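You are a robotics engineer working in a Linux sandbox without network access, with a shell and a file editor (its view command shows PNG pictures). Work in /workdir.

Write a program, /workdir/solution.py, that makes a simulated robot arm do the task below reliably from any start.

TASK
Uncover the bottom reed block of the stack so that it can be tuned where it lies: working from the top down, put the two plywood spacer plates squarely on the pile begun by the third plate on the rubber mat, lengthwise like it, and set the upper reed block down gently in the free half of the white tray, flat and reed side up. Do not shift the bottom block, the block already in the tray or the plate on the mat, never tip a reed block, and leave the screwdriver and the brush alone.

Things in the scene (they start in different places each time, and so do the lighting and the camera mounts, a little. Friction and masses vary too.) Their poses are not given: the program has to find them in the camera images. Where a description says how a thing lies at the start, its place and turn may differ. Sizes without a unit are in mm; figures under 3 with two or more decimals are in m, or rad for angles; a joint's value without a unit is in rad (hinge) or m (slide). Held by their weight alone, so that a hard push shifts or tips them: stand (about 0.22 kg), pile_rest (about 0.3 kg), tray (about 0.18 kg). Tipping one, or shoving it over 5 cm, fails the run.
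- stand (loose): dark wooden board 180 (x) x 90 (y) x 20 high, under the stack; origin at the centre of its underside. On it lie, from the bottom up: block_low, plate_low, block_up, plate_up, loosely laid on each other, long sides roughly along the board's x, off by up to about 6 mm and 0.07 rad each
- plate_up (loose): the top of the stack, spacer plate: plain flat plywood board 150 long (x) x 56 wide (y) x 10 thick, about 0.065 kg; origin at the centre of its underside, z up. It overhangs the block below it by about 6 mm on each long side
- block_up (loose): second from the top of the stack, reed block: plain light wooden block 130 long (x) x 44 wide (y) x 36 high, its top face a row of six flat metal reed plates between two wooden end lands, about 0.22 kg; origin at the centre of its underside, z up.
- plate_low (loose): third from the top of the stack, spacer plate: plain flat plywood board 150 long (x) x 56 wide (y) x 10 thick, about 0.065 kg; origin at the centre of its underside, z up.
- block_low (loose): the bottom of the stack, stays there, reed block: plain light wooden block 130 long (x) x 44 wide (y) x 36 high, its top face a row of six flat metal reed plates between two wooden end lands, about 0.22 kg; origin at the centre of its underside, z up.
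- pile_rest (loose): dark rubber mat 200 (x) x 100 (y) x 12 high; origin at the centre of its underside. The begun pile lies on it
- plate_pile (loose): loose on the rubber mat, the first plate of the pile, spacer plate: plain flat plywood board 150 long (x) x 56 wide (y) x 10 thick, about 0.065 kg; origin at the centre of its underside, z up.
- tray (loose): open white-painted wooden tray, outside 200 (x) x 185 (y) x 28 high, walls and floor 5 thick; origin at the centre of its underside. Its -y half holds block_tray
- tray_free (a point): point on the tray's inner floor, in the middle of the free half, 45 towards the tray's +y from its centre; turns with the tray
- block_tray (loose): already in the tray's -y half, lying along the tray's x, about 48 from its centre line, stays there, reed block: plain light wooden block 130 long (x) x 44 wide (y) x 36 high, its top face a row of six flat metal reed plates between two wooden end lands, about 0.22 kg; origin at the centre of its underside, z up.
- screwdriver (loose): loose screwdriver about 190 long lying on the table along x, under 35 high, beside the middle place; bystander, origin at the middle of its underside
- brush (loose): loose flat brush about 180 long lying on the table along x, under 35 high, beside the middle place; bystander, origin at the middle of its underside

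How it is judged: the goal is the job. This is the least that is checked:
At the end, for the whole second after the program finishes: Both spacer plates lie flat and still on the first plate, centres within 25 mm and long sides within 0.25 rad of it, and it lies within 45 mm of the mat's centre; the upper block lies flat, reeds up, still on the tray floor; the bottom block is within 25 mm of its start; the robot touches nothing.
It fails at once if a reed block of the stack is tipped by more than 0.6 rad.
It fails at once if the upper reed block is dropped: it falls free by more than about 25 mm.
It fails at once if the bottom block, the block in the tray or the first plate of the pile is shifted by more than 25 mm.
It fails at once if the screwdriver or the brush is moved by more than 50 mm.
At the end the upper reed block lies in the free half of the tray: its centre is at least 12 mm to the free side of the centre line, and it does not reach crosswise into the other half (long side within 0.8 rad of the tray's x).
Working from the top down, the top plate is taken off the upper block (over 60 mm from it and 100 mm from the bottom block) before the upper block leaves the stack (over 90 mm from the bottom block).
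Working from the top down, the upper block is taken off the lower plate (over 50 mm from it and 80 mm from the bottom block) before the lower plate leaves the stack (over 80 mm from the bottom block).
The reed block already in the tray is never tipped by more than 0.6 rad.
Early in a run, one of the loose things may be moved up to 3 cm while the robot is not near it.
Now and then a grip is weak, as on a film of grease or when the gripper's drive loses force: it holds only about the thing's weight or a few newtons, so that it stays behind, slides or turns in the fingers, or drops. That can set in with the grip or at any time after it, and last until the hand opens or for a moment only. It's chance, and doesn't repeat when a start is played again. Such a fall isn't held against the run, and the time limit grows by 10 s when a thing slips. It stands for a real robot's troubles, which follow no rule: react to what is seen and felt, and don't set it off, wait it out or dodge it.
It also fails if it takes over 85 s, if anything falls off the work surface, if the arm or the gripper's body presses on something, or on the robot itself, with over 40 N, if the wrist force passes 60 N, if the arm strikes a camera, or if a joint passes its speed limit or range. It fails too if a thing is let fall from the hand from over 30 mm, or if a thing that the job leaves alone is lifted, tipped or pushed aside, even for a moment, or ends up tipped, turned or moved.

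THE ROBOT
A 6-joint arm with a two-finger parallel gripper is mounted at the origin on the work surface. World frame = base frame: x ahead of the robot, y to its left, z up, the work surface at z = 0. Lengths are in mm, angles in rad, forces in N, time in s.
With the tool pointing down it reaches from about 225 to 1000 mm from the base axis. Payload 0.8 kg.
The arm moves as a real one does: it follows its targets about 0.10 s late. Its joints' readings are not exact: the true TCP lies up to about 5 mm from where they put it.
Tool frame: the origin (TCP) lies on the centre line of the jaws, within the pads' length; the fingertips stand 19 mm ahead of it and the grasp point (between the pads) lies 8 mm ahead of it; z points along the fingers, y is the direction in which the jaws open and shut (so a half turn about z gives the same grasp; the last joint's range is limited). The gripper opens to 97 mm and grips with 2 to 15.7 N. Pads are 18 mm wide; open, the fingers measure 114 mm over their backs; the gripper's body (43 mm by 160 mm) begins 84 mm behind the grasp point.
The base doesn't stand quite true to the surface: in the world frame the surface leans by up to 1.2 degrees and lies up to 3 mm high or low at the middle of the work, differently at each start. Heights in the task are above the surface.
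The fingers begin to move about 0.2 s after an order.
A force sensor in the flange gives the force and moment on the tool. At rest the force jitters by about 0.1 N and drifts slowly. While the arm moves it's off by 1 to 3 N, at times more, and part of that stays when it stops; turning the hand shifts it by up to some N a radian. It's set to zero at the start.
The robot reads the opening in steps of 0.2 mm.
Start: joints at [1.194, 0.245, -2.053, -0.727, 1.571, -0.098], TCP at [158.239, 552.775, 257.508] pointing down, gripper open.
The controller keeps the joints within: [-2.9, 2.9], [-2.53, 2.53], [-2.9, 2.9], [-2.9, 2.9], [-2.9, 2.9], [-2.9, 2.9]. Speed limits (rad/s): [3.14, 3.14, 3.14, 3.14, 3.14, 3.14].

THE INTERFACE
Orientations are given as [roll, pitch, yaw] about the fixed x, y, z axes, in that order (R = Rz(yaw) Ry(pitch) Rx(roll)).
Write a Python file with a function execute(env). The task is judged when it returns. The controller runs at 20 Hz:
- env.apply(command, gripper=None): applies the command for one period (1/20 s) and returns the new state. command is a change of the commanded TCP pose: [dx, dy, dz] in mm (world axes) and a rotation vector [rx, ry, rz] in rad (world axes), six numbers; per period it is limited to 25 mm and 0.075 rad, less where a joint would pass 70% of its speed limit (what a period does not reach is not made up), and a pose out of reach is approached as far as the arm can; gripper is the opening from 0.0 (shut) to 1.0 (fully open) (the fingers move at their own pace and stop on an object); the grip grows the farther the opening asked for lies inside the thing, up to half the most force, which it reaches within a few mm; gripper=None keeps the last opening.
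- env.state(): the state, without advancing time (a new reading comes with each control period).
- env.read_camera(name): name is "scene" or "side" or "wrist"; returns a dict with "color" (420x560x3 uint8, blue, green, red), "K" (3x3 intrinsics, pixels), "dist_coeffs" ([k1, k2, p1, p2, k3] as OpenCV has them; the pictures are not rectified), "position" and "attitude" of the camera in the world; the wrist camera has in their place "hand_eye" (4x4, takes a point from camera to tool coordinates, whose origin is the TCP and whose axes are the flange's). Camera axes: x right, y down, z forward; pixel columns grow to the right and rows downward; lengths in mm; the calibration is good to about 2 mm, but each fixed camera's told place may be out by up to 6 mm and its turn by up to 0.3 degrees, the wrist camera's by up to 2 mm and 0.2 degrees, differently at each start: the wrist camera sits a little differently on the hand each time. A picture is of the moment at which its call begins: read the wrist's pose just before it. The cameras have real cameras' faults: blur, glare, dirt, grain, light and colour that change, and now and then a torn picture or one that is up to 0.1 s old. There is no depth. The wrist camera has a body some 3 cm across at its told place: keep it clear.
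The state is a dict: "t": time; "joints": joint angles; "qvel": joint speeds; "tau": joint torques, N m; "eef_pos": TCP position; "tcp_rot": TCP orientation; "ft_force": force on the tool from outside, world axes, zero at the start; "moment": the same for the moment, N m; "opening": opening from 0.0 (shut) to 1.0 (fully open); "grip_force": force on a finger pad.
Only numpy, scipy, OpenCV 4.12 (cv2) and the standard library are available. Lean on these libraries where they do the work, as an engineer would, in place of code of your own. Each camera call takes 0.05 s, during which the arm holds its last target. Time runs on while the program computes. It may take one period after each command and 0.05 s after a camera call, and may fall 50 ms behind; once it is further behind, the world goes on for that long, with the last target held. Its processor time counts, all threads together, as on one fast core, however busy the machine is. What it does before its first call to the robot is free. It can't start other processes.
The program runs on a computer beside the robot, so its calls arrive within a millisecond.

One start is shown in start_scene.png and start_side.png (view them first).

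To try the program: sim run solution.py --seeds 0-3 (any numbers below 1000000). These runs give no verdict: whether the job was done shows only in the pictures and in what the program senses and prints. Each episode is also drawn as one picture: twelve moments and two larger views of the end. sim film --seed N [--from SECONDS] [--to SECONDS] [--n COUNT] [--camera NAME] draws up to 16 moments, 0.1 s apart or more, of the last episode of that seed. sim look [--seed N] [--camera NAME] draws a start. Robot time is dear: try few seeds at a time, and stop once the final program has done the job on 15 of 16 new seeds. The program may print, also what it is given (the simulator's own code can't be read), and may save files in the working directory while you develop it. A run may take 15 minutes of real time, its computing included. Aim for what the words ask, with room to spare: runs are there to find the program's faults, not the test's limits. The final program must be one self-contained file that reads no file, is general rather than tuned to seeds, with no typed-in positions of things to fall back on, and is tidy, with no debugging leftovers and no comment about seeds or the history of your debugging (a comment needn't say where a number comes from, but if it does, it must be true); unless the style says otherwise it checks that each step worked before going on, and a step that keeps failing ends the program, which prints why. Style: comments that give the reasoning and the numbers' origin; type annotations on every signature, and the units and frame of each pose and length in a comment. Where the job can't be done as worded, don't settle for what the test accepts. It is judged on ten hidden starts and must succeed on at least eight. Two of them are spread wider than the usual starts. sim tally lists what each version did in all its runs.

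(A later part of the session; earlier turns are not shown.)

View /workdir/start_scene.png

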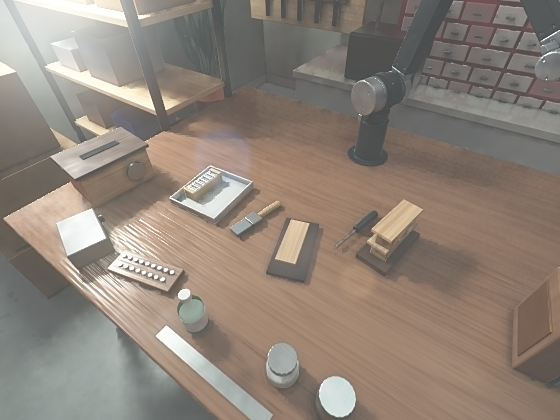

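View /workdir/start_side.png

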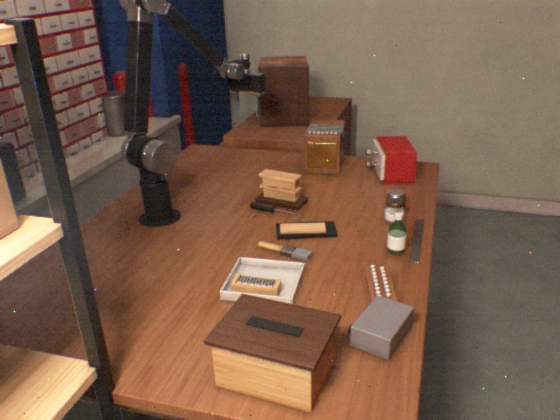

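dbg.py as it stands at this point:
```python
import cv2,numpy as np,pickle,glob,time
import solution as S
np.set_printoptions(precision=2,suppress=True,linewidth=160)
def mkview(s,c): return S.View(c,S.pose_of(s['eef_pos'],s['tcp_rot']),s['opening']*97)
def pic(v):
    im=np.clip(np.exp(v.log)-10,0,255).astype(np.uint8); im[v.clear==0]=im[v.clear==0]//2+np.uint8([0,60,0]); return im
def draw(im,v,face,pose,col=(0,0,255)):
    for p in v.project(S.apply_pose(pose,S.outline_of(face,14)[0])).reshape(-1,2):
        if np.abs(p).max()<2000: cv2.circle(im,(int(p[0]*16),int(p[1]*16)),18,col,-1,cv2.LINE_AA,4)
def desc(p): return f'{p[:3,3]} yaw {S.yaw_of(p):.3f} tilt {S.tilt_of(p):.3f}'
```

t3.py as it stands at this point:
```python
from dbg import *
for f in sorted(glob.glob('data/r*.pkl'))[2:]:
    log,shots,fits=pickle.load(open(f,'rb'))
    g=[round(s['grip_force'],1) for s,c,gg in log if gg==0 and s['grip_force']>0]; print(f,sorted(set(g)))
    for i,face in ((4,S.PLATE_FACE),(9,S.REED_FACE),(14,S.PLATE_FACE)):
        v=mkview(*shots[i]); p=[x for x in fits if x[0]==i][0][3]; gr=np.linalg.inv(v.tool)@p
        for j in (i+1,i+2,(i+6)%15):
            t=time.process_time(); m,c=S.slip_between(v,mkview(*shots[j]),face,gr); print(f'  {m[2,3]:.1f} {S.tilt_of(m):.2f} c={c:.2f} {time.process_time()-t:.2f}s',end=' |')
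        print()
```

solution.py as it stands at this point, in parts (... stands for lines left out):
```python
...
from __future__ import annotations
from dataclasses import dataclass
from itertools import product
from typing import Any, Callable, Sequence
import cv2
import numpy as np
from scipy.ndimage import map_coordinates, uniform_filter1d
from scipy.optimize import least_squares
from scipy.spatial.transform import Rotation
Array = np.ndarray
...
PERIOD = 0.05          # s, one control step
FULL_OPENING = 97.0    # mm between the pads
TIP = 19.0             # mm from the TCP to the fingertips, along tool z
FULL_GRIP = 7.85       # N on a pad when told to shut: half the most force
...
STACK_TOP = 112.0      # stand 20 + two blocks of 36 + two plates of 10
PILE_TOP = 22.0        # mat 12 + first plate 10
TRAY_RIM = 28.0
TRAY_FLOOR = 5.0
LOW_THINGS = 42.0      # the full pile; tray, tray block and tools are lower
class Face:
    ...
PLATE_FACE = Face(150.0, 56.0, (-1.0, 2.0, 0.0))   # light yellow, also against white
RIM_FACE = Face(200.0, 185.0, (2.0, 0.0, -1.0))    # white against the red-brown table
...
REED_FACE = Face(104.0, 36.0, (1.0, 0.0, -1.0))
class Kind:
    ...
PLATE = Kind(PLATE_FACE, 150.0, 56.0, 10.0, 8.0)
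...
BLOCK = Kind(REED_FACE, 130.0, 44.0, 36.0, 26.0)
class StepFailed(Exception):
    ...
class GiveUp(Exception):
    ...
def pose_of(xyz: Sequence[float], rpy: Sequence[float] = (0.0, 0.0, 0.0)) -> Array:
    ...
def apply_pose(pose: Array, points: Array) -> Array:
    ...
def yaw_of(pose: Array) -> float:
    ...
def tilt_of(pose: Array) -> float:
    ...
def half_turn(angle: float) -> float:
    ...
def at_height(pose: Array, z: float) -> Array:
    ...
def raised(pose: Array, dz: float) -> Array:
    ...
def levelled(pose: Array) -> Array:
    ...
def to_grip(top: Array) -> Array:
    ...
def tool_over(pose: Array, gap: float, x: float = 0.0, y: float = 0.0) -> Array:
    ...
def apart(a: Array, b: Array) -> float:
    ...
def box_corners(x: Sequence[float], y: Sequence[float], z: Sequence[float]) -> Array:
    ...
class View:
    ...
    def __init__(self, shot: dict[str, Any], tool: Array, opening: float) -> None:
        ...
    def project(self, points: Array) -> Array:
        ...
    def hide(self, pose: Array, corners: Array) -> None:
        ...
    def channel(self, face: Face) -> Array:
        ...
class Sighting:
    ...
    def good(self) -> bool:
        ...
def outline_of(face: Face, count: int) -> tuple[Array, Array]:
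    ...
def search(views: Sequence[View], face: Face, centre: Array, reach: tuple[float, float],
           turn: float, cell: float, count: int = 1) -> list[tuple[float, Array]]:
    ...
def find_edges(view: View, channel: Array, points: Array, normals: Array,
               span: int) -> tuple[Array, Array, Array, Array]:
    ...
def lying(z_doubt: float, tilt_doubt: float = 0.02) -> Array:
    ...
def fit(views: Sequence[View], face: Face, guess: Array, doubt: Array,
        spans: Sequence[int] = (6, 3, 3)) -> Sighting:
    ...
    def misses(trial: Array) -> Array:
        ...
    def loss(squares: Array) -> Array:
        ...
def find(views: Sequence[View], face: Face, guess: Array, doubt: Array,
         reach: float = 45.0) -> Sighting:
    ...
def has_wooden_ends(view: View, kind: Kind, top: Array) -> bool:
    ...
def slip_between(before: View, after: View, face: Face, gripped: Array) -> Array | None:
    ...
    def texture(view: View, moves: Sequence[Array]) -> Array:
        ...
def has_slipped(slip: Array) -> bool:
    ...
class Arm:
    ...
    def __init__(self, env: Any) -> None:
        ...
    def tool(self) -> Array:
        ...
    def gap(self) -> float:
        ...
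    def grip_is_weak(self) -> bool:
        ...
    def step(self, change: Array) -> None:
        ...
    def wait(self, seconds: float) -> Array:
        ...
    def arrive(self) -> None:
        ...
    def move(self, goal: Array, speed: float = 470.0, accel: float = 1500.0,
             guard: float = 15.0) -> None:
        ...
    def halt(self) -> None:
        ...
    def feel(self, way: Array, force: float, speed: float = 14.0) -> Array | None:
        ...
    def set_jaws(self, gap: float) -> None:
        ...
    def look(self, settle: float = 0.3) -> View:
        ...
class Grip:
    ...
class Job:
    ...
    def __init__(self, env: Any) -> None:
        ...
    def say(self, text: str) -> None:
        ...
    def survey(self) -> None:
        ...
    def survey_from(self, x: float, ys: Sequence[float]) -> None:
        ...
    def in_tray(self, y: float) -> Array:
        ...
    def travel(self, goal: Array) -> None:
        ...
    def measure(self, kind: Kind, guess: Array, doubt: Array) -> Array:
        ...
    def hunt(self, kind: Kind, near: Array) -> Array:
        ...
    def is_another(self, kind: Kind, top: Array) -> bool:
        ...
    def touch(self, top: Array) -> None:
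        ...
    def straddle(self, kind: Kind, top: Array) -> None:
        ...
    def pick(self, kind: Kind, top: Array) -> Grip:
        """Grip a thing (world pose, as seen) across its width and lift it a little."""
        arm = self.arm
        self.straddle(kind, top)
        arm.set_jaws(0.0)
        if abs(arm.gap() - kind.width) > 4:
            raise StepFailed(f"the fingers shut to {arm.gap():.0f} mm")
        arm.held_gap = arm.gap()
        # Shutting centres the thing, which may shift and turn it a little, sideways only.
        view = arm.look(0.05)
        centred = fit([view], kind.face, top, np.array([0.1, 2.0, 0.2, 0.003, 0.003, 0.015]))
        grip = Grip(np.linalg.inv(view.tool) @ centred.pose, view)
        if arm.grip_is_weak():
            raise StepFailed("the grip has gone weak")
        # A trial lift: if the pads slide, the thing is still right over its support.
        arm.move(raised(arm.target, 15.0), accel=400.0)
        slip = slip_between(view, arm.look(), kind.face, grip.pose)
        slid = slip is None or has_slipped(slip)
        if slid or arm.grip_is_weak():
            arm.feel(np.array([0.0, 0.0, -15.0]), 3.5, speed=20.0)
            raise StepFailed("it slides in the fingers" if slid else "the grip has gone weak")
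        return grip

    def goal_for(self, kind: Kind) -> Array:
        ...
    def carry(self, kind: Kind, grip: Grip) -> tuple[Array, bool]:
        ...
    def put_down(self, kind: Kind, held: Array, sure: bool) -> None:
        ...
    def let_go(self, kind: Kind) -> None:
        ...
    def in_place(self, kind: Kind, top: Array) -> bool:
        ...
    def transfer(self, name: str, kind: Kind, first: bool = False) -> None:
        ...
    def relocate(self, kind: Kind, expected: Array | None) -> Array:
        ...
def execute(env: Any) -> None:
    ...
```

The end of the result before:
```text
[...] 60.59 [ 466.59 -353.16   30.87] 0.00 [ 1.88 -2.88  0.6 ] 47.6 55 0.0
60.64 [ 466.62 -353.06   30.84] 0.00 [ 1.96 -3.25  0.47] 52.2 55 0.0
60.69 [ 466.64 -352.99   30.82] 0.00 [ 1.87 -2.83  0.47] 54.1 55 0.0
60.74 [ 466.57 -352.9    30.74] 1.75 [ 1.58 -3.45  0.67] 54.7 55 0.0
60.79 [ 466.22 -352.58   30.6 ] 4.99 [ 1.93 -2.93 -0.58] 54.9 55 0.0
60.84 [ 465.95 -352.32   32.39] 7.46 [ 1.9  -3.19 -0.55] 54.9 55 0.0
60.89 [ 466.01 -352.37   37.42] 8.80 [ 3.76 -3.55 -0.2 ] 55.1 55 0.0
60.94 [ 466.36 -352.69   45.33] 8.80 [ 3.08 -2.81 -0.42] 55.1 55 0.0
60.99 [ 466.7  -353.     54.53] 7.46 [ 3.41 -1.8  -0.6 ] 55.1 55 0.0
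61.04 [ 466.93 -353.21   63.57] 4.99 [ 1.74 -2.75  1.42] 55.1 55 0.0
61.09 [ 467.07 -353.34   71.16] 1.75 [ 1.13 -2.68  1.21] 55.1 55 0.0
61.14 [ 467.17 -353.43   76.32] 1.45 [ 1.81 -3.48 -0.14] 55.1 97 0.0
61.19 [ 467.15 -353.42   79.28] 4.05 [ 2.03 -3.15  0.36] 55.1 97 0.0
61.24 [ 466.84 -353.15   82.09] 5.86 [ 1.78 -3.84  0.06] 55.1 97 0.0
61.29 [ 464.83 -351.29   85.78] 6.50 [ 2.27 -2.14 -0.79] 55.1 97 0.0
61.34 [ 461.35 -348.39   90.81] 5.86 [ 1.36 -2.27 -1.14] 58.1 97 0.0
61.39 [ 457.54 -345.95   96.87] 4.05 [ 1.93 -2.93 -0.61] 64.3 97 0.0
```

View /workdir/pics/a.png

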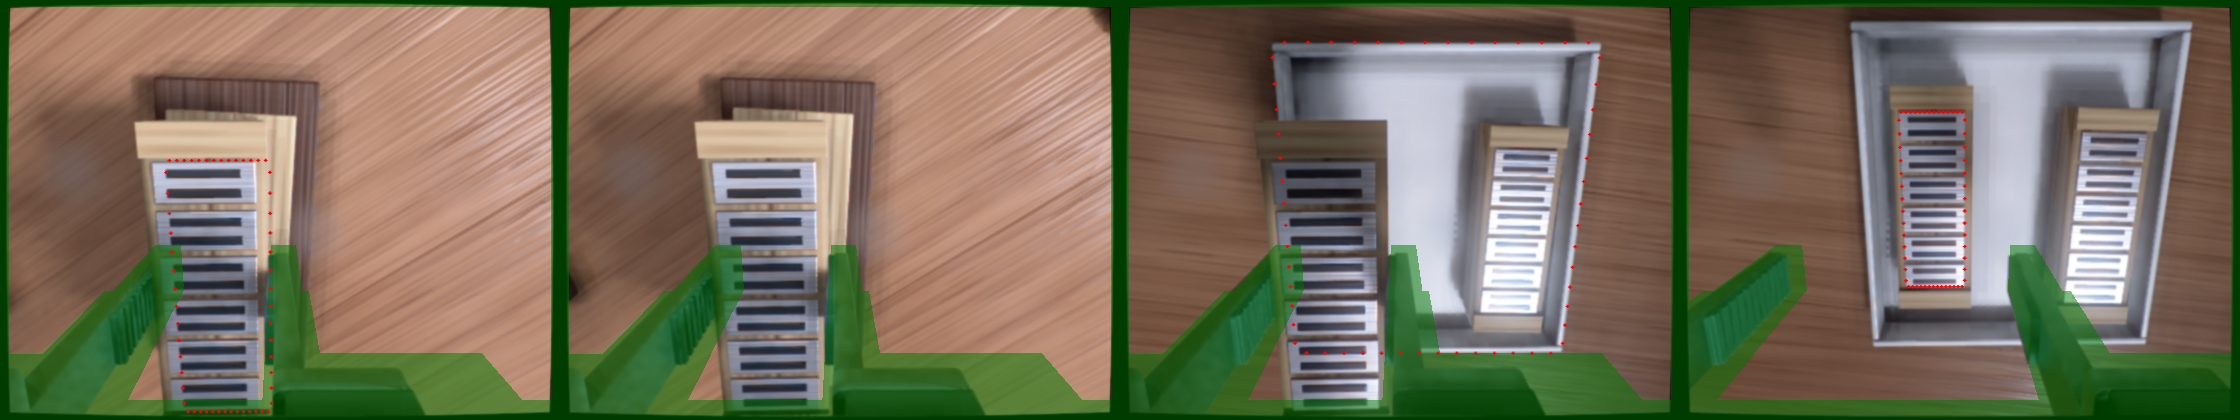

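```bash
cd /workdir; python3 - <<'E'
s=open('solution.py').read()
def rep(a,b):
    global s
    assert s.count(a)==1,(s.count(a),a); s=s.replace(a,b)
rep('''        # Shutting centres the thing, which may shift and turn it a little, sideways only.
        view = arm.look(0.05)
        centred = fit([view], kind.face, top, np.array([0.1, 2.0, 0.2, 0.003, 0.003, 0.015]))
        grip = Grip(np.linalg.inv(view.tool) @ centred.pose, view)
''','''        # Shutting centres the thing.  The camera, up to 2 mm off its told place, sees that
        # centre to one side; fitting just this lets the error cancel at the set-down.
        view = arm.look(0.05)
        held = np.linalg.inv(view.tool) @ top
        held[1, 3] = 0.0
        sideways = np.array([0.1, 2.0, 0.2, 0.003, 0.003, 0.015])
        centred = fit([view], kind.face, view.tool @ held, sideways, (9, 4, 3))
        grip = Grip(np.linalg.inv(view.tool) @ centred.pose if centred.support > 0.4 else held, view)
''')
open('solution.py','w').write(s)
E
python3 - <<'E'
from dbg import *
for f in sorted(glob.glob('data/r*.pkl'))[2:]:
    log,shots,fits=pickle.load(open(f,'rb')); o=''
    for k,x in enumerate(fits):
        s=shots[x[0]][0]
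        if x[1]==1 and s['grip_force']>1 and shots[x[0]-1][0]['opening']>.8 and fits[k-1][0]!=x[0]:
            v=mkview(*shots[x[0]]); h=np.linalg.inv(v.tool)@x[3]; h[1,3]=0
            r=S.fit([v],S.Face(*x[2]),v.tool@h,np.array([0.1, 2.0, 0.2, 0.003, 0.003, 0.015]),(9,4,3)); o+=f'{(np.linalg.inv(v.tool)@r.pose)[1,3]:+.1f}({r.support:.2f}) '
    print(o)
E
awk 'length>100' solution.py; sed -n '/^class Job/,$p' solution.py
```

```text
-0.5(1.00) -0.4(1.00) -0.5(1.00) 
-0.8(0.76) -0.9(0.98) -0.9(0.88) 
-2.2(0.83) -2.3(0.98) -2.3(1.00) 
-0.3(0.55) -0.1(1.00) -0.5(1.00) 
-0.7(0.57) -0.9(1.00) -0.9(1.00) 
-0.2(0.51) +0.0(0.49) -0.3(0.86) -0.7(0.98) -0.3(0.60) 
-2.0(0.43) -2.3(1.00) -2.2(1.00) -2.2(1.00) -2.2(1.00) -2.2(1.00) 
+0.1(0.52) +0.3(1.00) 
-0.1(0.26) -1.0(1.00) -1.3(0.93) -1.1(0.57) 
-2.0(0.44) 
+0.1(0.52) +0.2(1.00) -0.1(0.71) +0.0(0.52) +0.0(1.00) 
-0.6(0.51) -0.6(0.53) -0.6(0.55) 
-2.7(0.51) -1.8(0.83) -2.3(0.85) -2.2(0.83) -2.4(0.59) -2.6(1.00) 
-0.9(0.39) -1.1(1.00) -1.2(1.00) -1.1(1.00) -1.2(1.00) 
        for view, z in product(views, np.arange(kind.height, self.stack[2, 3] + kind.height + 20, 25)):
        grip = Grip(np.linalg.inv(view.tool) @ centred.pose if centred.support > 0.4 else held, view)
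class Job:
    """What is known about the table, and the steps that change it."""

    def __init__(self, env: Any) -> None:
        self.arm = Arm(env)
        # World poses, filled in by the survey and kept up to date by later looks.
        self.stack = np.eye(4)        # top face of whatever is uppermost on the stack
        self.pile = np.eye(4)         # top face of the pile's uppermost plate
        self.tray = np.eye(4)         # the rim, with +y towards the free half
        self.tray_block = np.eye(4)   # top face of the block that is there from the start
        # How much higher (mm) the fingertips find a face than the camera does.
        self.felt_above_seen = 0.0

    def say(self, text: str) -> None:
        """Print a line of the log."""
        print(f"{self.arm.state['t']:5.1f} s  {text}")

    # -- Looking --
    def survey(self) -> None:
        """Find tray, pile and stack; a second try looks from elsewhere, in case of glare."""
        try:
            self.survey_from(570.0, (270.0, 0.0, -270.0))
        except StepFailed as reason:
            self.say(str(reason))
            self.survey_from(520.0, (-350.0, -120.0, 120.0, 350.0))

    def survey_from(self, x: float, ys: Sequence[float]) -> None:
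        """Find them in overlapping pictures, with the TCP high above these world x, y (mm)."""
        views = []
        for y in ys:
            # The camera then stands 0.56 m up and takes in some 0.85 by 0.65 m of table.
            self.arm.move(pose_of((x, y, 440.0), (np.pi, -0.15, 0.0)))
            views.append(self.arm.look(0.25))
        found: list[Array] = []
        # The most distinct first: parts of it could pass for the things that follow.
        for name, face, z in (("tray", RIM_FACE, TRAY_RIM), ("pile", PLATE_FACE, PILE_TOP),
                              ("stack", PLATE_FACE, STACK_TOP)):
            # All of the table in view.  True matches score over 0.6, others about 0.45.
            matches = search(views, face, pose_of((x, 0, z)), (280, 540), np.pi / 2, 4.0, 12)
            fresh = [pose for score, pose in matches
                     if score > 0.5 and all(apart(pose, other) > 110 for other in found)]
            if not fresh:
                raise StepFailed(f"the {name} is not to be seen")
            found.append(levelled(fit(views, face, fresh[0], lying(3.0)).pose))
            self.say(f"{name} at {found[-1][:3, 3].round()} mm, turned {yaw_of(found[-1]):.2f}")
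        self.tray, self.pile, self.stack = found
        self.tray_block = find(views, REED_FACE, self.in_tray(0.0), lying(3.0), reach=65.0).pose
        side = (np.linalg.inv(self.tray) @ self.tray_block)[1, 3]
        if abs(side) < 8:
            raise StepFailed("can't tell which half of the tray is free")
        if side > 0:
            self.tray = self.tray @ pose_of((0, 0, 0), (0, 0, np.pi))
        # A held plate hides too much of the pile to tell its height, so take that now.
        self.pile = self.measure(PLATE, self.pile, lying(5.0))

    def in_tray(self, y: float) -> Array:
        """World pose of a block lying along the tray, y mm from its centre line."""
        return levelled(self.tray @ pose_of((0, y, TRAY_FLOOR + BLOCK.height - TRAY_RIM)))

    def travel(self, goal: Array) -> None:
        """Take the empty hand to a world pose, clear above the stack if it is far."""
        arm = self.arm
        if apart(arm.target, goal) > 40:
            clear = self.stack[2, 3] + 30 + TIP     # TCP height, mm
            arm.move(at_height(arm.target, max(arm.target[2, 3], clear)))
            arm.move(at_height(goal, max(goal[2, 3], clear)))
        arm.move(goal)

    def measure(self, kind: Kind, guess: Array, doubt: Array) -> Array:
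        """World pose of a thing near `guess`, seen from straight above with an empty hand."""
        self.arm.jaws = FULL_OPENING
        for attempt in range(3):
            # This puts the camera over the face, so no side face shows, with both ends in
            # view and the fingers beside it.  A retry looks from farther off.
            gap = 50.0 + 20 * attempt
            if apart(guess, self.stack) < 160:     # an open finger might reach the stack
                gap = max(gap, self.stack[2, 3] + 15 - guess[2, 3])
            self.travel(tool_over(levelled(guess), gap, -18, 14))
            seen = find([self.arm.look()], kind.face, guess, doubt)
            if seen.good():
                if apart(seen.pose, guess) < 15 or attempt == 2:
                    return seen.pose
                guess = seen.pose
        raise StepFailed("it is not where it should be")

    def hunt(self, kind: Kind, near: Array) -> Array:
        """World pose of a thing lost around the world pose `near`, at any height and slant."""
        self.arm.jaws = FULL_OPENING
        views = []
        for y in (-45.0, 45.0):     # two pictures 90 mm apart give the height
            self.travel(tool_over(at_height(levelled(near), 0.0), 215.0, -15.0, 23.0 + y))
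            views.append(self.arm.look())
        sightings = []
        # Rough matches in each picture alone, from table to stack height, then a joint fit.
        for view, z in product(views, np.arange(kind.height, self.stack[2, 3] + kind.height + 20, 25)):
            plane = at_height(levelled(near), z)
            for score, match in search([view], kind.face, plane, (110, 150), np.pi / 2, 4.0, 3):
                if score > 0.3:
                    rough = fit([view], kind.face, match, lying(20.0, 0.3), (10, 5)).pose
                    sightings.append(fit(views, kind.face, rough, lying(20.0, 0.3), (8, 4, 3)))
        for seen in sorted(sightings, key=lambda seen: -seen.support):
            if (seen.good() and has_wooden_ends(views[0], kind, seen.pose)
                    and not self.is_another(kind, seen.pose)):
                self.say(f"found it at {seen.pose[:3, 3].round()} mm, "
                         f"slanting {tilt_of(seen.pose):.2f} rad")
                return seen.pose
        raise StepFailed("it is nowhere to be seen")

    def is_another(self, kind: Kind, top: Array) -> bool:
        """Whether a face (world pose) is that of a look-alike, which must be left alone."""
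        # Two of a kind can't lie within 40 mm at one height, nor within half a thickness.
        if kind is PLATE:
            others = [self.pile, raised(self.stack, -BLOCK.height)]
        else:
            others = [self.tray_block, raised(self.stack, -PLATE.height)]
        return any(apart(top, other) < 40 and top[2, 3] < other[2, 3] + kind.height / 2
                   for other in others)

    # -- Handling --
    def touch(self, top: Array) -> None:
        """Feel a top face (world pose, as seen) to learn the camera's error in height."""
        self.arm.jaws = 30.0     # both tips well on the 56 mm plate
        self.arm.move(tool_over(top, 8.0))
        self.arm.set_jaws(30.0)
        contact = self.arm.feel(-18.0 * top[:3, 2], 3.0, speed=11.0)
        if contact is None:
            raise StepFailed("felt nothing where its top was seen")
        self.felt_above_seen = (np.linalg.inv(top) @ contact)[2, 3] - TIP
        self.say(f"felt the top {self.felt_above_seen:+.1f} mm from where it was seen")
        self.arm.move(tool_over(top, 8.0))

    def straddle(self, kind: Kind, top: Array) -> None:
        """Bring the open fingers down on both sides of a thing (world pose, as seen)."""
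        arm = self.arm
        on_stack = apart(top, self.stack) < 15 and top[2, 3] > self.stack[2, 3]
        if on_stack:     # nothing else is this high, so there is room to spare
            arm.jaws = kind.width + 20
            arm.move(tool_over(top, 8.0))
            arm.set_jaws(kind.width + 20)
            arm.arrive()
            arm.move(tool_over(top, self.felt_above_seen - kind.depth), speed=60.0, guard=7.0)
            arm.arrive()
            return
        # A fallen thing may lie close to anything: open little, feel the way down, and
        # try elsewhere along it if a finger is stopped.  Off-centre, a block would swing.
        arm.jaws = kind.width + 9
        reach = 35.0 if kind is PLATE else 12.0
        above = max(8.0, LOW_THINGS + 8 - top[2, 3])
        for along in (0.0, reach, -reach):
            arm.move(tool_over(top, above, along))
            arm.set_jaws(kind.width + 9)
            arm.arrive()
            way = (self.felt_above_seen - kind.depth - above) * top[:3, 2]
            contact = arm.feel(way, 4.0, speed=25.0)
            if contact is None:
                return
            depth = TIP + self.felt_above_seen - (np.linalg.inv(top) @ contact)[2, 3]
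            if depth > 5.5:     # enough to hold by; 1.5 mm up frees the stopped finger
                arm.move(tool_over(top, self.felt_above_seen - depth + 1.5, along))
                return
            arm.move(tool_over(top, above, along))
        raise StepFailed("there is no room for the fingers")

    def pick(self, kind: Kind, top: Array) -> Grip:
        """Grip a thing (world pose, as seen) across its width and lift it a little."""
        arm = self.arm
        self.straddle(kind, top)
        arm.set_jaws(0.0)
        if abs(arm.gap() - kind.width) > 4:
            raise StepFailed(f"the fingers shut to {arm.gap():.0f} mm")
        arm.held_gap = arm.gap()
        # Shutting centres the thing.  The camera, up to 2 mm off its told place, sees that
        # centre to one side; fitting just this lets the error cancel at the set-down.
        view = arm.look(0.05)
        held = np.linalg.inv(view.tool) @ top
        held[1, 3] = 0.0
        sideways = np.array([0.1, 2.0, 0.2, 0.003, 0.003, 0.015])
        centred = fit([view], kind.face, view.tool @ held, sideways, (9, 4, 3))
        grip = Grip(np.linalg.inv(view.tool) @ centred.pose if centred.support > 0.4 else held, view)
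        if arm.grip_is_weak():
            raise StepFailed("the grip has gone weak")
        # A trial lift: if the pads slide, the thing is still right over its support.
        arm.move(raised(arm.target, 15.0), accel=400.0)
        slip = slip_between(view, arm.look(), kind.face, grip.pose)
        slid = slip is None or has_slipped(slip)
        if slid or arm.grip_is_weak():
            arm.feel(np.array([0.0, 0.0, -15.0]), 3.5, speed=20.0)
            raise StepFailed("it slides in the fingers" if slid else "the grip has gone weak")
        return grip

    def goal_for(self, kind: Kind) -> Array:
        """World pose that the thing should end in."""
        # Just short of the half's middle (45 mm), for the finger on the wall's side.
        return levelled(raised(self.pile, PLATE.height)) if kind is PLATE else self.in_tray(43.0)

    def carry(self, kind: Kind, grip: Grip) -> tuple[Array, bool]:
        """Bring the held thing near its place and measure that place anew.

        Returns the thing's pose in the tool and whether the camera could confirm it.
        """
        arm = self.arm
        to_tool = np.linalg.inv(grip.pose)
        # The height of its top face: low, so that a fall is short, but clear of everything.
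        lane = max(LOW_THINGS + 25, self.stack[2, 3] + 15) + kind.height
        lane = max(lane, (arm.target @ grip.pose)[2, 3])
        arm.move(at_height(arm.target @ grip.pose, lane) @ to_tool, accel=700.0)
        # A held plate would hide the pile from straight above, so it waits to one side.
        aside = pose_of((-10.0, 42.0 if kind is PLATE else 0.0, 0.0))
        for attempt in range(3):
            # A block landing at 300 mm/s has under half the energy it takes to topple it.
            arm.move(at_height(self.goal_for(kind) @ aside, lane + 25 * attempt) @ to_tool,
                     speed=300.0, accel=700.0)
            view = arm.look()
            slip = slip_between(grip.view, view, kind.face, grip.pose)
            held = grip.pose if slip is None else grip.pose @ slip
            if slip is None:
                self.say("can't tell how it lies in the fingers")
            elif has_slipped(slip):
                self.say(f"it has sunk {-slip[2, 3]:.0f} mm and swung {tilt_of(slip):.2f} rad")
            x, y = kind.length / 2 + 2, kind.width / 2 + 1.5
            view.hide(view.tool @ held, box_corners((-x, x), (-y, y), (0, -kind.height)))
            if kind is PLATE:
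                seen = find([view], PLATE_FACE, self.pile, lying(1.0))
                self.pile = seen.pose if seen.good() else self.pile
            else:
                seen = find([view], RIM_FACE, self.tray, lying(5.0))
                self.tray = seen.pose if seen.good() else self.tray
            if seen.good():
                return held, slip is not None
        raise GiveUp("the place to put it is not to be seen")

    def put_down(self, kind: Kind, held: Array, sure: bool) -> None:
        """Lower the held thing (pose in the tool) until it rests, and let go."""
        arm = self.arm
        goal, to_tool = self.goal_for(kind), np.linalg.inv(held)
        # The last stretch is felt: 9 mm covers the errors, more if it may hang lower.
        margin = 9.0 if sure else 25.0
        # Line up first, where a block's underside still clears the tray's rim.
        arm.move(raised(goal, 26.0 + margin) @ to_tool, accel=700.0)
        arm.move(raised(goal, margin) @ to_tool, accel=600.0, guard=8.0)
        # More than the thing's weight (0.6 or 2.2 N), so that it then stands on its own.
        contact = arm.feel(np.array([0.0, 0.0, -margin - 12]), 2.5 if kind is PLATE else 3.5)
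        if contact is None:
            # It can't be lower than its place: a weak grip let it slide up the pads.
            self.say("felt no firm contact")
        self.let_go(kind)

    def let_go(self, kind: Kind) -> None:
        """Open just enough to be free, and draw the fingers back past the top face."""
        arm = self.arm
        arm.held_gap = None
        if arm.gap() > kind.width - 6:
            arm.set_jaws(max(kind.width + 11, arm.gap()))
        arm.move(arm.target @ pose_of((0, 0, -kind.depth - 20)))

    def in_place(self, kind: Kind, top: Array) -> bool:
        """Whether a thing (world pose) lies as the job asks."""
        goal = self.goal_for(kind)
        x, y, _ = (np.linalg.inv(goal) @ top)[:3, 3]
        turn = abs(half_turn(yaw_of(top) - yaw_of(goal)))
        self.say(f"it lies {x:+.1f}, {y:+.1f} mm and {turn:.3f} rad from its place, "
                 f"slanting {tilt_of(top):.3f} rad")
        if tilt_of(top) > 0.08:
            return False
        if kind is PLATE:
            return np.hypot(x, y) < 6 and turn < 0.06
        return abs(x) < 35 and abs(y) < 20 and turn < 0.2     # in the free half

    def transfer(self, name: str, kind: Kind, first: bool = False) -> None:
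        """Move the stack's top thing to its place, going after it if it gets away."""
        top = levelled(self.measure(kind, self.stack, lying(5.0 if first else 0.3)))
        if first:
            self.touch(top)
        else:     # the height then follows from the thicknesses of the things taken off
            top = at_height(top, self.stack[2, 3])
        self.stack = raised(top, -kind.height)
        grip: Grip | None = None
        for _ in range(6):
            expected: Array | None = top     # where to look for it next; None if unknown
            try:
                if grip is None:
                    grip = self.pick(kind, top)
                expected = None
                self.put_down(kind, *self.carry(kind, grip))
                expected = self.goal_for(kind)
            except StepFailed as reason:
                self.say(f"{name}: {reason}")
                if grip is not None and self.arm.held_gap is not None:
                    continue     # still held, perhaps in mid-air: carry it there again
                self.let_go(kind)
            grip = None
            seen = self.relocate(kind, expected)
            if self.in_place(kind, seen):
                self.say(f"{name} is in place")
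                if kind is PLATE:
                    self.pile = seen
                return
            top = to_grip(seen)
        raise GiveUp(f"the {name} could not be put in place")

    def relocate(self, kind: Kind, expected: Array | None) -> Array:
        """World pose of the thing just let go or lost: where expected, or else nearby."""
        near = self.arm.tool()
        for attempt in range(3):
            try:
                guess = expected if expected is not None and attempt == 0 else self.hunt(kind, near)
                top = self.measure(kind, guess, lying(3.0, 0.02 if guess is expected else 0.1))
                if not self.is_another(kind, top):
                    return top
            except StepFailed as reason:
                self.say(str(reason))
        raise GiveUp("the thing in hand was lost and can't be found")


def execute(env: Any) -> None:
    """Do the job, or print why it was given up."""
    cv2.setNumThreads(1)     # processor time counts over all threads
    job = Job(env)
    try:
        job.survey()
        job.transfer("top plate", PLATE, first=True)
        job.transfer("upper block", BLOCK)
        job.transfer("lower plate", PLATE)
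        job.say("done")
    except (StepFailed, GiveUp) as reason:
        job.say(f"giving up: {reason}")
```

```bash
cd /workdir; python3 - <<'E'
s=open('solution.py').read()
def rep(a,b):
    global s
    assert s.count(a)==1,(s.count(a),a); s=s.replace(a,b)
rep('''        for view, z in product(views, np.arange(kind.height, self.stack[2, 3] + kind.height + 20, 25)):
''','''        heights = kind.height + np.arange(0.0, self.stack[2, 3] + 20, 25.0)
        for view, z in product(views, heights):
''')
rep('''        grip = Grip(np.linalg.inv(view.tool) @ centred.pose if centred.support > 0.4 else held, view)
''','''        if centred.support > 0.4:     # the two long sides make up half of what is in view
            held = np.linalg.inv(view.tool) @ centred.pose
''')
rep('''kind.face, grip.pose)
        slid = slip is None or has_slipped(slip)
''','''kind.face, held)
        slid = wary if slip is None else has_slipped(slip)
''')
rep('''        return grip

''','''        return Grip(held, view)

''')
rep('''    def pick(self, kind: Kind, top: Array) -> Grip:
        """Grip a thing (world pose, as seen) across its width and lift it a little."""
''','''    def pick(self, kind: Kind, top: Array, wary: bool) -> Grip:
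        """Grip a thing (world pose, as seen) across its width and lift it a little.

        If `wary`, pictures that can't be matched count as a slip.  That must not hold for
        every try, as glare can wash out a face's texture.
        """
''')
rep('''        for _ in range(6):
            expected''','''        for attempt in range(6):
            expected''')
rep("self.pick(kind, top)","self.pick(kind, top, wary=attempt < 2)")
rep("                    self.pile = seen\n","                    self.pile = at_height(seen, self.pile[2, 3] + PLATE.height)\n")
rep('''        """Move the stack's top thing to its place, going after it if it gets away."""
''','''        """Move the stack's top thing to its place, going after it if it gets away.

        For the `first` one, the stack's height is still to be felt.
        """
''')
rep('''        # Two of a kind can't lie within 40 mm at one height, nor within half a thickness.
''','''        # Within 40 mm of another of its kind, a thing can only lie on top of it.  The next
        # one down the stack lies under one thing of the other kind.
''')
rep("            return np.hypot(x, y) < 6 and turn < 0.06\n        return abs(x) < 35 and abs(y) < 20 and turn < 0.2     # in the free half",
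"            return bool(np.hypot(x, y) < 6 and turn < 0.06)     # square to the eye\n        return bool(abs(x) < 35 and abs(y) < 20 and turn < 0.2)     # in the free half")
open('solution.py','w').write(s)
E
sim run solution.py --seeds 100-107 | grep -v 'in place$'
```

```text
seed 100: ran (47.73 s, 0.98 s of it while the program computed)
  peaks (forces smoothed over 0.04 s; joint_speed as a share of its limit): {'wrist_N': 7.76, 'joint_speed': 0.39}
  printed:
      4.5 s  tray at [ 651. -249.   27.] mm, turned -0.08
      4.5 s  pile at [532.  47.  20.] mm, turned 0.28
      4.5 s  stack at [538. 354. 114.] mm, turned -0.05
     11.8 s  felt the top +0.1 mm from where it was seen
     21.2 s  it lies -0.1, +0.3 mm and 0.003 rad from its place, slanting 0.007 rad
     34.2 s  it lies +0.8, +0.8 mm and 0.004 rad from its place, slanting 0.010 rad
     46.4 s  it lies +1.0, -0.0 mm and 0.002 rad from its place, slanting 0.011 rad
     46.4 s  done
seed 101: ran (49.24 s, 1.04 s of it while the program computed)
  peaks (forces smoothed over 0.04 s; joint_speed as a share of its limit): {'wrist_N': 8.77, 'joint_speed': 0.27}
  printed:
      4.5 s  tray at [648. -43.  28.] mm, turned 0.08
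      4.5 s  pile at [ 590. -294.   24.] mm, turned -0.17
      4.5 s  stack at [626. 257. 111.] mm, turned 0.07
     11.9 s  felt the top +0.5 mm from where it was seen
     22.6 s  it lies -1.2, +1.0 mm and 0.005 rad from its place, slanting 0.017 rad
     35.5 s  it lies +1.7, +0.9 mm and 0.006 rad from its place, slanting 0.011 rad
     47.9 s  it lies +0.5, +0.3 mm and 0.006 rad from its place, slanting 0.017 rad
     47.9 s  done
seed 102: ran (57.98 s, 0.98 s of it while the program computed)
  peaks (forces smoothed over 0.04 s; joint_speed as a share of its limit): {'wrist_N': 8.97, 'joint_speed': 0.3}
  printed:
      4.5 s  tray at [546.  34.  25.] mm, turned -0.05
      4.5 s  pile at [483. 385.  24.] mm, turned 0.18
      4.5 s  stack at [ 517. -252.  108.] mm, turned -0.38
     13.7 s  felt the top +2.3 mm from where it was seen
     17.5 s  top plate: the grip has gone weak
     18.9 s  it lies -77.9, -631.8 mm and 0.548 rad from its place, slanting 0.006 rad
     30.4 s  it lies +0.2, +0.3 mm and 0.002 rad from its place, slanting 0.009 rad
     39.7 s  it has sunk 4 mm and swung 0.06 rad
     43.1 s  it lies +0.1, +1.0 mm and 0.004 rad from its place, slanting 0.011 rad
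     56.6 s  it lies +0.9, +0.6 mm and 0.000 rad from its place, slanting 0.006 rad
     56.6 s  done
seed 103: ran (56.05 s, 1.05 s of it while the program computed)
  peaks (forces smoothed over 0.04 s; joint_speed as a share of its limit): {'wrist_N': 13.02, 'joint_speed': 0.34}
  printed:
      4.5 s  tray at [ 481. -404.   26.] mm, turned 0.10
      4.5 s  pile at [ 510. -132.   18.] mm, turned 0.07
      4.5 s  stack at [455. 355. 113.] mm, turned 0.58
     12.0 s  felt the top +0.7 mm from where it was seen
     14.8 s  top plate: the grip has gone weak
     16.2 s  it lies -19.4, +489.6 mm and 0.508 rad from its place, slanting 0.008 rad
     26.6 s  it lies +1.0, +0.2 mm and 0.006 rad from its place, slanting 0.013 rad
     41.4 s  it lies +0.3, -0.2 mm and 0.003 rad from its place, slanting 0.014 rad
     54.7 s  it lies +0.6, -0.1 mm and 0.006 rad from its place, slanting 0.016 rad
     54.7 s  done
seed 104: ran (47.38 s, 0.98 s of it while the program computed)
  peaks (forces smoothed over 0.04 s; joint_speed as a share of its limit): {'wrist_N': 7.83, 'joint_speed': 0.41}
  printed:
      4.5 s  tray at [ 593. -254.   26.] mm, turned 0.02
      4.5 s  pile at [509. 314.  25.] mm, turned -0.11
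      4.5 s  stack at [644. 103. 113.] mm, turned 0.26
     12.5 s  felt the top -0.3 mm from where it was seen
     22.1 s  it lies -1.7, +1.0 mm and 0.004 rad from its place, slanting 0.007 rad
     34.4 s  it lies +1.2, +0.4 mm and 0.004 rad from its place, slanting 0.007 rad
     46.0 s  it lies +0.7, +1.1 mm and 0.003 rad from its place, slanting 0.011 rad
     46.0 s  done
seed 105: ran (65.56 s, 1.91 s of it while the program computed)
  peaks (forces smoothed over 0.04 s; joint_speed as a share of its limit): {'wrist_N': 13.68, 'joint_speed': 0.32}
  printed:
      4.5 s  tray at [507. 238.  30.] mm, turned 0.10
      4.5 s  pile at [448. -76.  23.] mm, turned 0.07
      4.5 s  the stack is not to be seen
      9.9 s  tray at [508. 237.  30.] mm, turned 0.10
      9.9 s  pile at [447. -76.  22.] mm, turned 0.07
      9.9 s  stack at [ 469. -395.  118.] mm, turned 0.14
     17.5 s  felt the top -0.1 mm from where it was seen
     28.4 s  it lies +0.7, +0.5 mm and 0.004 rad from its place, slanting 0.007 rad
     36.8 s  upper block: it slides in the fingers
     38.3 s  it lies -100.7, -666.5 mm and 0.046 rad from its place, slanting 0.001 rad
     47.2 s  it has sunk 3 mm and swung 0.00 rad
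     50.9 s  it lies +1.5, +1.1 mm and 0.004 rad from its place, slanting 0.006 rad
     64.2 s  it lies +1.0, +0.2 mm and 0.000 rad from its place, slanting 0.012 rad
     64.2 s  done
seed 106: ran (52.67 s, 1.02 s of it while the program computed)
  peaks (forces smoothed over 0.04 s; joint_speed as a share of its limit): {'wrist_N': 9.53, 'joint_speed': 0.29}
  printed:
      4.5 s  tray at [ 613. -351.   29.] mm, turned -0.17
      4.5 s  pile at [643. -46.  23.] mm, turned -0.31
      4.5 s  stack at [583. 416. 116.] mm, turned 0.29
     12.1 s  felt the top +0.4 mm from where it was seen
     22.7 s  it lies -1.1, +0.8 mm and 0.003 rad from its place, slanting 0.014 rad
     37.7 s  it lies +1.0, +0.6 mm and 0.006 rad from its place, slanting 0.007 rad
     51.3 s  it lies +0.9, +0.3 mm and 0.011 rad from its place, slanting 0.016 rad
     51.3 s  done
seed 107: ran (52.93 s, 1.03 s of it while the program computed)
  peaks (forces smoothed over 0.04 s; joint_speed as a share of its limit): {'wrist_N': 8.94, 'joint_speed': 0.4}
  printed:
      4.5 s  tray at [ 488. -117.   27.] mm, turned -0.11
      4.5 s  pile at [ 470. -424.   21.] mm, turned 0.32
      4.5 s  stack at [565. 279. 116.] mm, turned -0.19
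     12.8 s  felt the top +0.9 mm from where it was seen
     24.3 s  it lies -0.8, -0.2 mm and 0.002 rad from its place, slanting 0.004 rad
     38.4 s  it lies +1.7, +0.9 mm and 0.003 rad from its place, slanting 0.005 rad
     51.6 s  it lies +0.3, -0.2 mm and 0.001 rad from its place, slanting 0.005 rad
     51.6 s  done
seed 100 drawn, picture: /workdir/pics/film_31_100.png
seed 101 drawn, picture: /workdir/pics/film_31_101.png
seed 102 drawn, picture: /workdir/pics/film_31_102.png
seed 103 drawn, picture: /workdir/pics/film_31_103.png
seed 104 drawn, picture: /workdir/pics/film_31_104.png
seed 105 drawn, picture: /workdir/pics/film_31_105.png
seed 106 drawn, picture: /workdir/pics/film_31_106.png
seed 107 drawn, picture: /workdir/pics/film_31_107.png
8 run
```

```bash
cd /workdir; cat > ends.py <<'E'
import cv2,numpy as np,sys
R=[]
for f in sys.argv[1:]:
    im=cv2.imread(f); a=cv2.resize(im[:225,:300],None,fx=1.5,fy=1.5,interpolation=cv2.INTER_CUBIC); b=cv2.resize(im[450:675,900:],None,fx=1.5,fy=1.5,interpolation=cv2.INTER_CUBIC)
    R.append(np.hstack([a[50:,50:],b[50:,50:],cv2.resize(im[675:,:600],(384,a.shape[0]-50))]))
cv2.imwrite('pics/a.png',np.vstack([np.hstack(R[i:i+2]) for i in range(0,len(R),2)]))
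E
python3 ends.py pics/film_31_10*.png
```

View /workdir/pics/a.png

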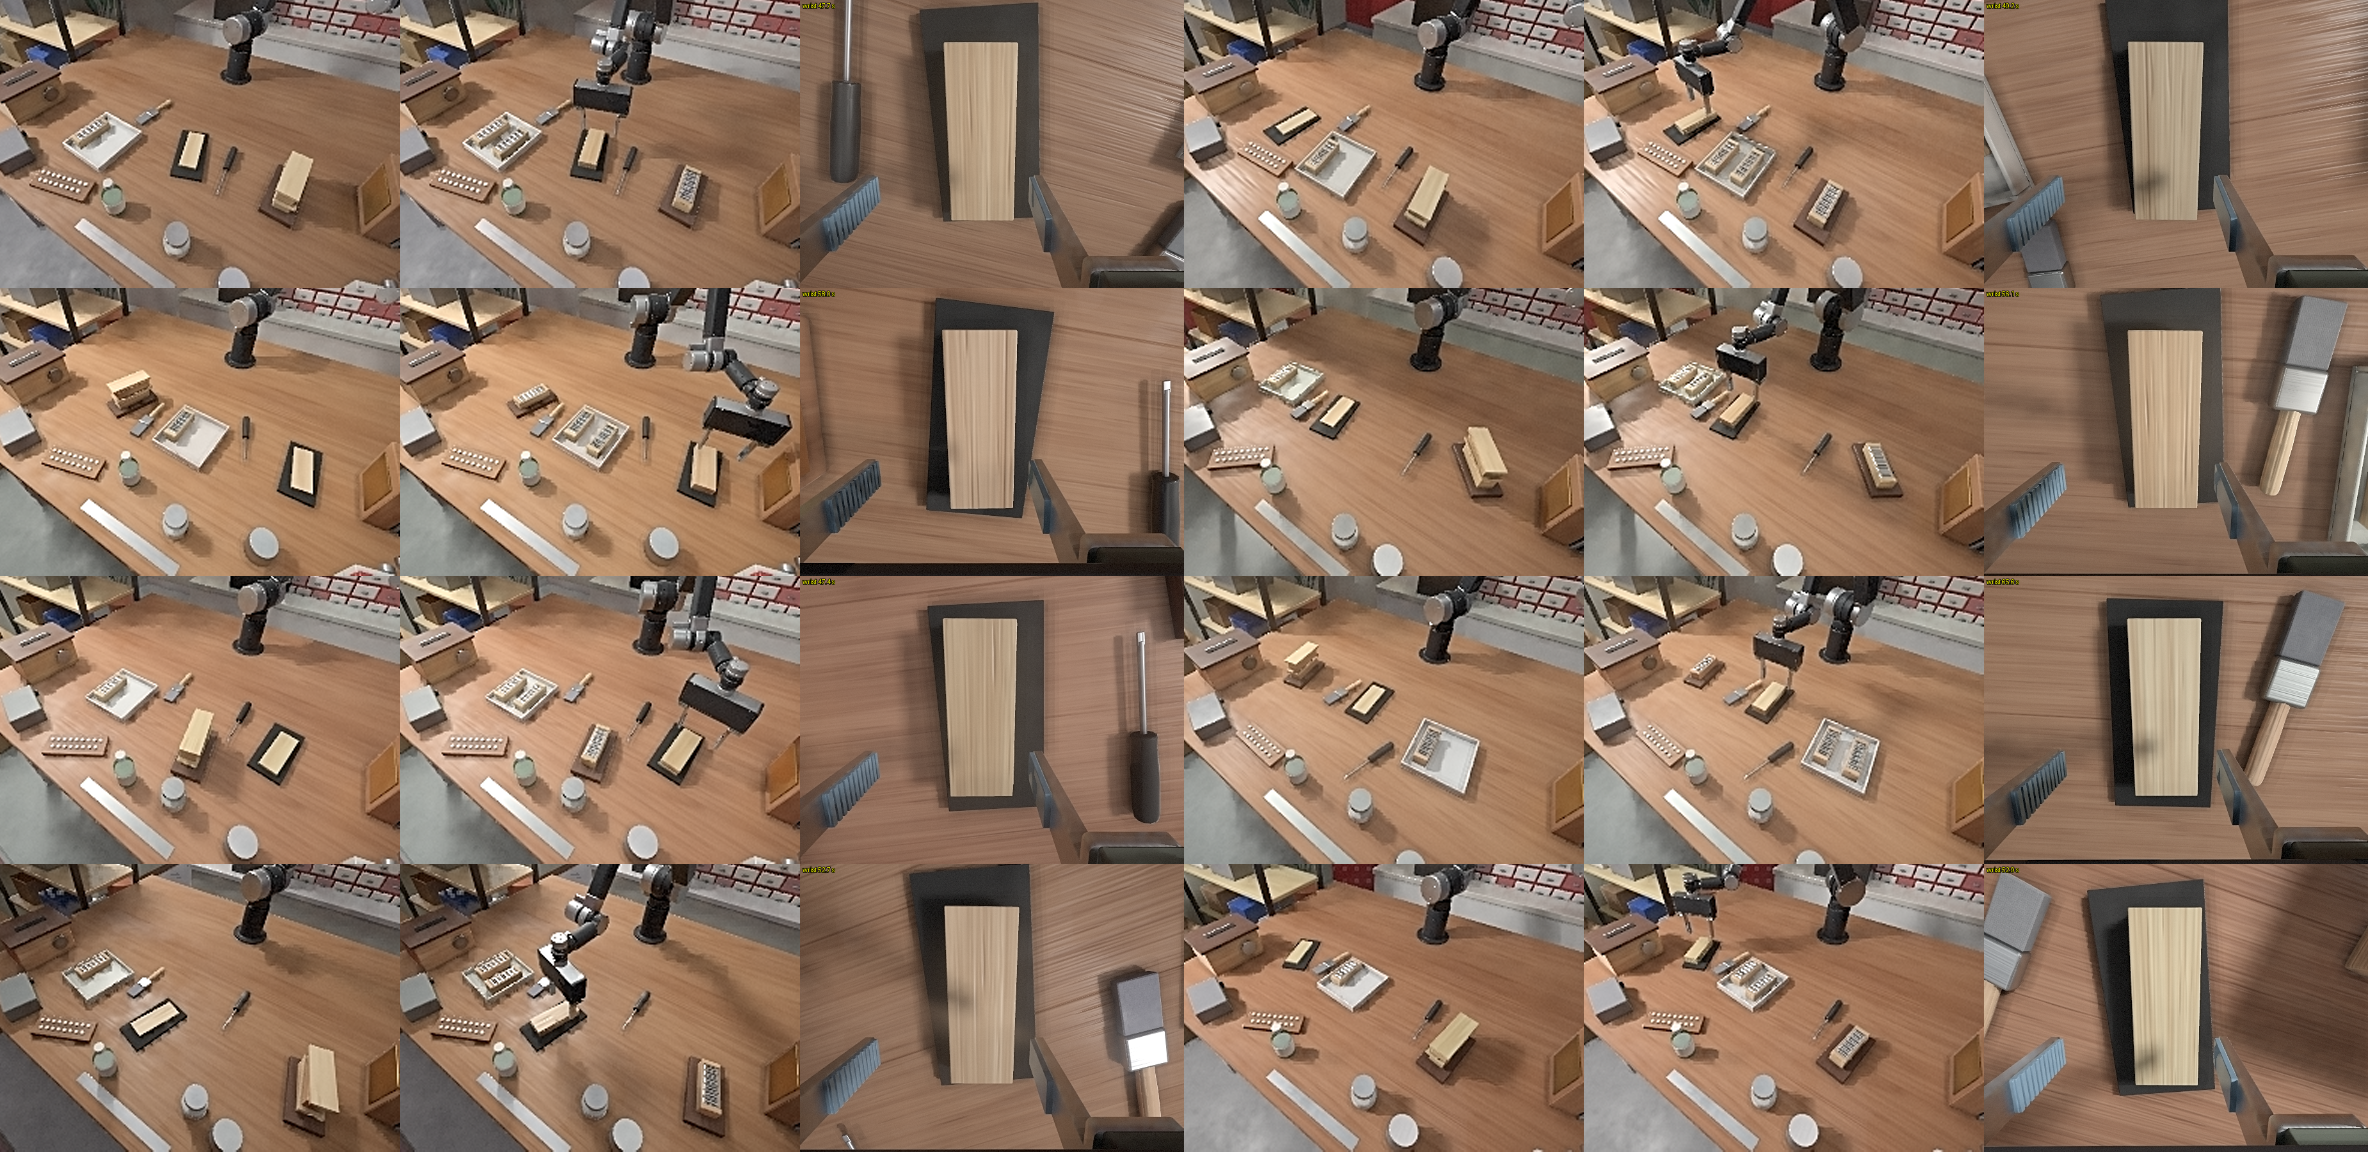

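```bash
cd /workdir; python3 - <<'E'
s=open('solution.py').read()
def rep(a,b):
    global s
    assert s.count(a)==1,(s.count(a),a); s=s.replace(a,b)
rep('''            self.survey_from(570.0, (270.0, 0.0, -270.0))
''','''            # Farther to the right than to the left: the gripper hides more on that side.
            self.survey_from(560.0, (270.0, -40.0, -350.0))
''')
rep('''            self.survey_from(520.0, (-350.0, -120.0, 120.0, 350.0))
''','''            self.travel(at_height(self.arm.target, 300.0))
            self.survey_from(500.0, (-420.0, -150.0, 120.0, 390.0))
''')
rep('''        # A held plate hides too much of the pile to tell its height, so take that now.
        self.pile = self.measure(PLATE, self.pile, lying(5.0))
''','''        # Close looks confirm both finds.  They also give the pile's height, which can't be
        # told later, when a held plate hides too much of it.
        self.pile = self.measure(PLATE, self.pile, lying(5.0))
        self.stack = levelled(self.measure(PLATE, self.stack, lying(5.0)))
''')
rep('''        For the `first` one, the stack's height is still to be felt.
        """
        top = levelled(self.measure(kind, self.stack, lying(5.0 if first else 0.3)))
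        if first:
            self.touch(top)
        else:     # the height then follows from the thicknesses of the things taken off
            top = at_height(top, self.stack[2, 3])
''','''        The `first` one has just been measured, but its height is still to be felt.
        """
        top = self.stack
        if first:
            self.touch(top)
        else:     # the height follows from the thicknesses of the things taken off
            top = at_height(levelled(self.measure(kind, top, lying(0.3))), top[2, 3])
''')
open('solution.py','w').write(s)
E
sim run solution.py --seeds 200-207 | grep -v 'in place$'
```

```text
seed 200: ran (48.77 s, 1.07 s of it while the program computed)
  peaks (forces smoothed over 0.04 s; joint_speed as a share of its limit): {'wrist_N': 13.17, 'joint_speed': 0.32}
  printed:
      4.8 s  tray at [ 588. -360.   30.] mm, turned -0.10
      4.8 s  pile at [424. 280.  21.] mm, turned -0.01
      4.8 s  stack at [584. -64. 113.] mm, turned -0.32
     13.2 s  felt the top +1.4 mm from where it was seen
     24.1 s  it lies -1.5, +1.2 mm and 0.006 rad from its place, slanting 0.016 rad
     35.7 s  it lies +1.2, +0.5 mm and 0.001 rad from its place, slanting 0.001 rad
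     47.4 s  it lies +0.9, +2.8 mm and 0.004 rad from its place, slanting 0.002 rad
     47.4 s  done
seed 201: ran (56.7 s, 1.05 s of it while the program computed)
  peaks (forces smoothed over 0.04 s; joint_speed as a share of its limit): {'wrist_N': 12.01, 'joint_speed': 0.34}
  printed:
      4.8 s  tray at [578. -93.  25.] mm, turned 0.03
      4.8 s  pile at [486. 406.  25.] mm, turned 0.06
      4.8 s  stack at [ 453. -331.  107.] mm, turned 0.10
     14.8 s  felt the top +1.3 mm from where it was seen
     27.6 s  it lies -0.4, +0.7 mm and 0.006 rad from its place, slanting 0.016 rad
     41.5 s  it lies +0.6, +0.4 mm and 0.006 rad from its place, slanting 0.008 rad
     55.4 s  it lies +1.2, +0.9 mm and 0.007 rad from its place, slanting 0.014 rad
     55.4 s  done
seed 202: ran (64.58 s, 0.97 s of it while the program computed)
  peaks (forces smoothed over 0.04 s; joint_speed as a share of its limit): {'wrist_N': 12.88, 'joint_speed': 0.32}
  printed:
      4.8 s  tray at [415. 116.  28.] mm, turned 0.12
      4.8 s  pile at [465. 417.  24.] mm, turned 0.19
      4.8 s  stack at [ 504. -325.  110.] mm, turned -0.13
     14.8 s  felt the top +0.8 mm from where it was seen
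     27.7 s  it lies -1.1, +0.7 mm and 0.004 rad from its place, slanting 0.008 rad
     42.3 s  it lies +1.2, +1.3 mm and 0.001 rad from its place, slanting 0.012 rad
     49.8 s  lower plate: it slides in the fingers
     51.2 s  it lies -99.5, -725.3 mm and 0.340 rad from its place, slanting 0.007 rad
     63.2 s  it lies +0.8, +1.0 mm and 0.001 rad from its place, slanting 0.010 rad
     63.2 s  done
seed 203: ran (57.9 s, 1.0 s of it while the program computed)
  peaks (forces smoothed over 0.04 s; joint_speed as a share of its limit): {'wrist_N': 28.92, 'joint_speed': 0.33}
  printed:
      4.8 s  tray at [497. -39.  26.] mm, turned -0.15
      4.8 s  pile at [514. 451.  23.] mm, turned -0.01
      4.8 s  stack at [ 466. -359.  114.] mm, turned -0.02
     15.1 s  felt the top +2.6 mm from where it was seen
     28.3 s  it lies -0.9, +1.2 mm and 0.008 rad from its place, slanting 0.015 rad
     41.9 s  it lies +1.2, +0.8 mm and 0.003 rad from its place, slanting 0.002 rad
     56.5 s  it lies +0.5, +1.0 mm and 0.003 rad from its place, slanting 0.011 rad
     56.5 s  done
seed 204: ran (50.67 s, 1.02 s of it while the program computed)
  peaks (forces smoothed over 0.04 s; joint_speed as a share of its limit): {'wrist_N': 14.38, 'joint_speed': 0.32}
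  printed:
      4.8 s  tray at [544. 247.  31.] mm, turned -0.18
      4.8 s  pile at [500.   4.  21.] mm, turned -0.19
      4.8 s  stack at [ 414. -307.  111.] mm, turned -0.55
     12.2 s  felt the top +0.7 mm from where it was seen
     23.0 s  it lies -1.3, +0.8 mm and 0.002 rad from its place, slanting 0.013 rad
     33.2 s  it has sunk 4 mm and swung 0.03 rad
     36.7 s  it lies +2.1, +2.1 mm and 0.003 rad from its place, slanting 0.004 rad
     49.3 s  it lies +0.7, +0.5 mm and 0.001 rad from its place, slanting 0.016 rad
     49.3 s  done
seed 205: ran (49.69 s, 1.04 s of it while the program computed)
  peaks (forces smoothed over 0.04 s; joint_speed as a share of its limit): {'wrist_N': 9.8, 'joint_speed': 0.29}
  printed:
      4.8 s  tray at [ 491. -332.   28.] mm, turned 0.05
      4.8 s  pile at [544. -14.  22.] mm, turned -0.26
      4.8 s  stack at [628. 281. 108.] mm, turned -0.05
     12.8 s  felt the top -0.0 mm from where it was seen
     22.1 s  it lies -0.9, +0.6 mm and 0.007 rad from its place, slanting 0.016 rad
     36.0 s  it lies +0.7, -0.1 mm and 0.004 rad from its place, slanting 0.015 rad
     48.3 s  it lies +1.3, +0.6 mm and 0.006 rad from its place, slanting 0.018 rad
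     48.3 s  done
seed 206: ran (50.41 s, 0.81 s of it while the program computed)
  peaks (forces smoothed over 0.04 s; joint_speed as a share of its limit): {'wrist_N': 9.0, 'joint_speed': 0.27}
  printed:
      4.8 s  tray at [621. 225.  26.] mm, turned 0.19
      4.8 s  pile at [ 638. -117.   21.] mm, turned 0.33
      4.8 s  stack at [ 506. -387.  110.] mm, turned -0.55
     11.6 s  felt the top +1.3 mm from where it was seen
     21.2 s  it lies -1.2, -0.0 mm and 0.003 rad from its place, slanting 0.012 rad
     35.1 s  it lies +0.7, +1.3 mm and 0.008 rad from its place, slanting 0.007 rad
     44.3 s  can't tell how it lies in the fingers
     49.1 s  it lies +0.3, +1.0 mm and 0.003 rad from its place, slanting 0.015 rad
     49.1 s  done
seed 207: ran (52.56 s, 0.96 s of it while the program computed)
  peaks (forces smoothed over 0.04 s; joint_speed as a share of its limit): {'wrist_N': 7.44, 'joint_speed': 0.27}
  printed:
      4.8 s  tray at [595.  65.  30.] mm, turned 0.04
      4.8 s  pile at [ 661. -251.   24.] mm, turned -0.09
      4.8 s  stack at [518. 423. 116.] mm, turned 0.20
     12.8 s  felt the top -0.5 mm from where it was seen
     24.1 s  it lies -0.5, +0.4 mm and 0.003 rad from its place, slanting 0.002 rad
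     37.9 s  it lies +1.1, +1.5 mm and 0.001 rad from its place, slanting 0.004 rad
     51.2 s  it lies +1.1, +0.2 mm and 0.002 rad from its place, slanting 0.004 rad
     51.2 s  done
seed 200 drawn, picture: /workdir/pics/film_39_200.png
seed 201 drawn, picture: /workdir/pics/film_39_201.png
seed 202 drawn, picture: /workdir/pics/film_39_202.png
seed 203 drawn, picture: /workdir/pics/film_39_203.png
seed 204 drawn, picture: /workdir/pics/film_39_204.png
seed 205 drawn, picture: /workdir/pics/film_39_205.png
seed 206 drawn, picture: /workdir/pics/film_39_206.png
seed 207 drawn, picture: /workdir/pics/film_39_207.png
8 run
```

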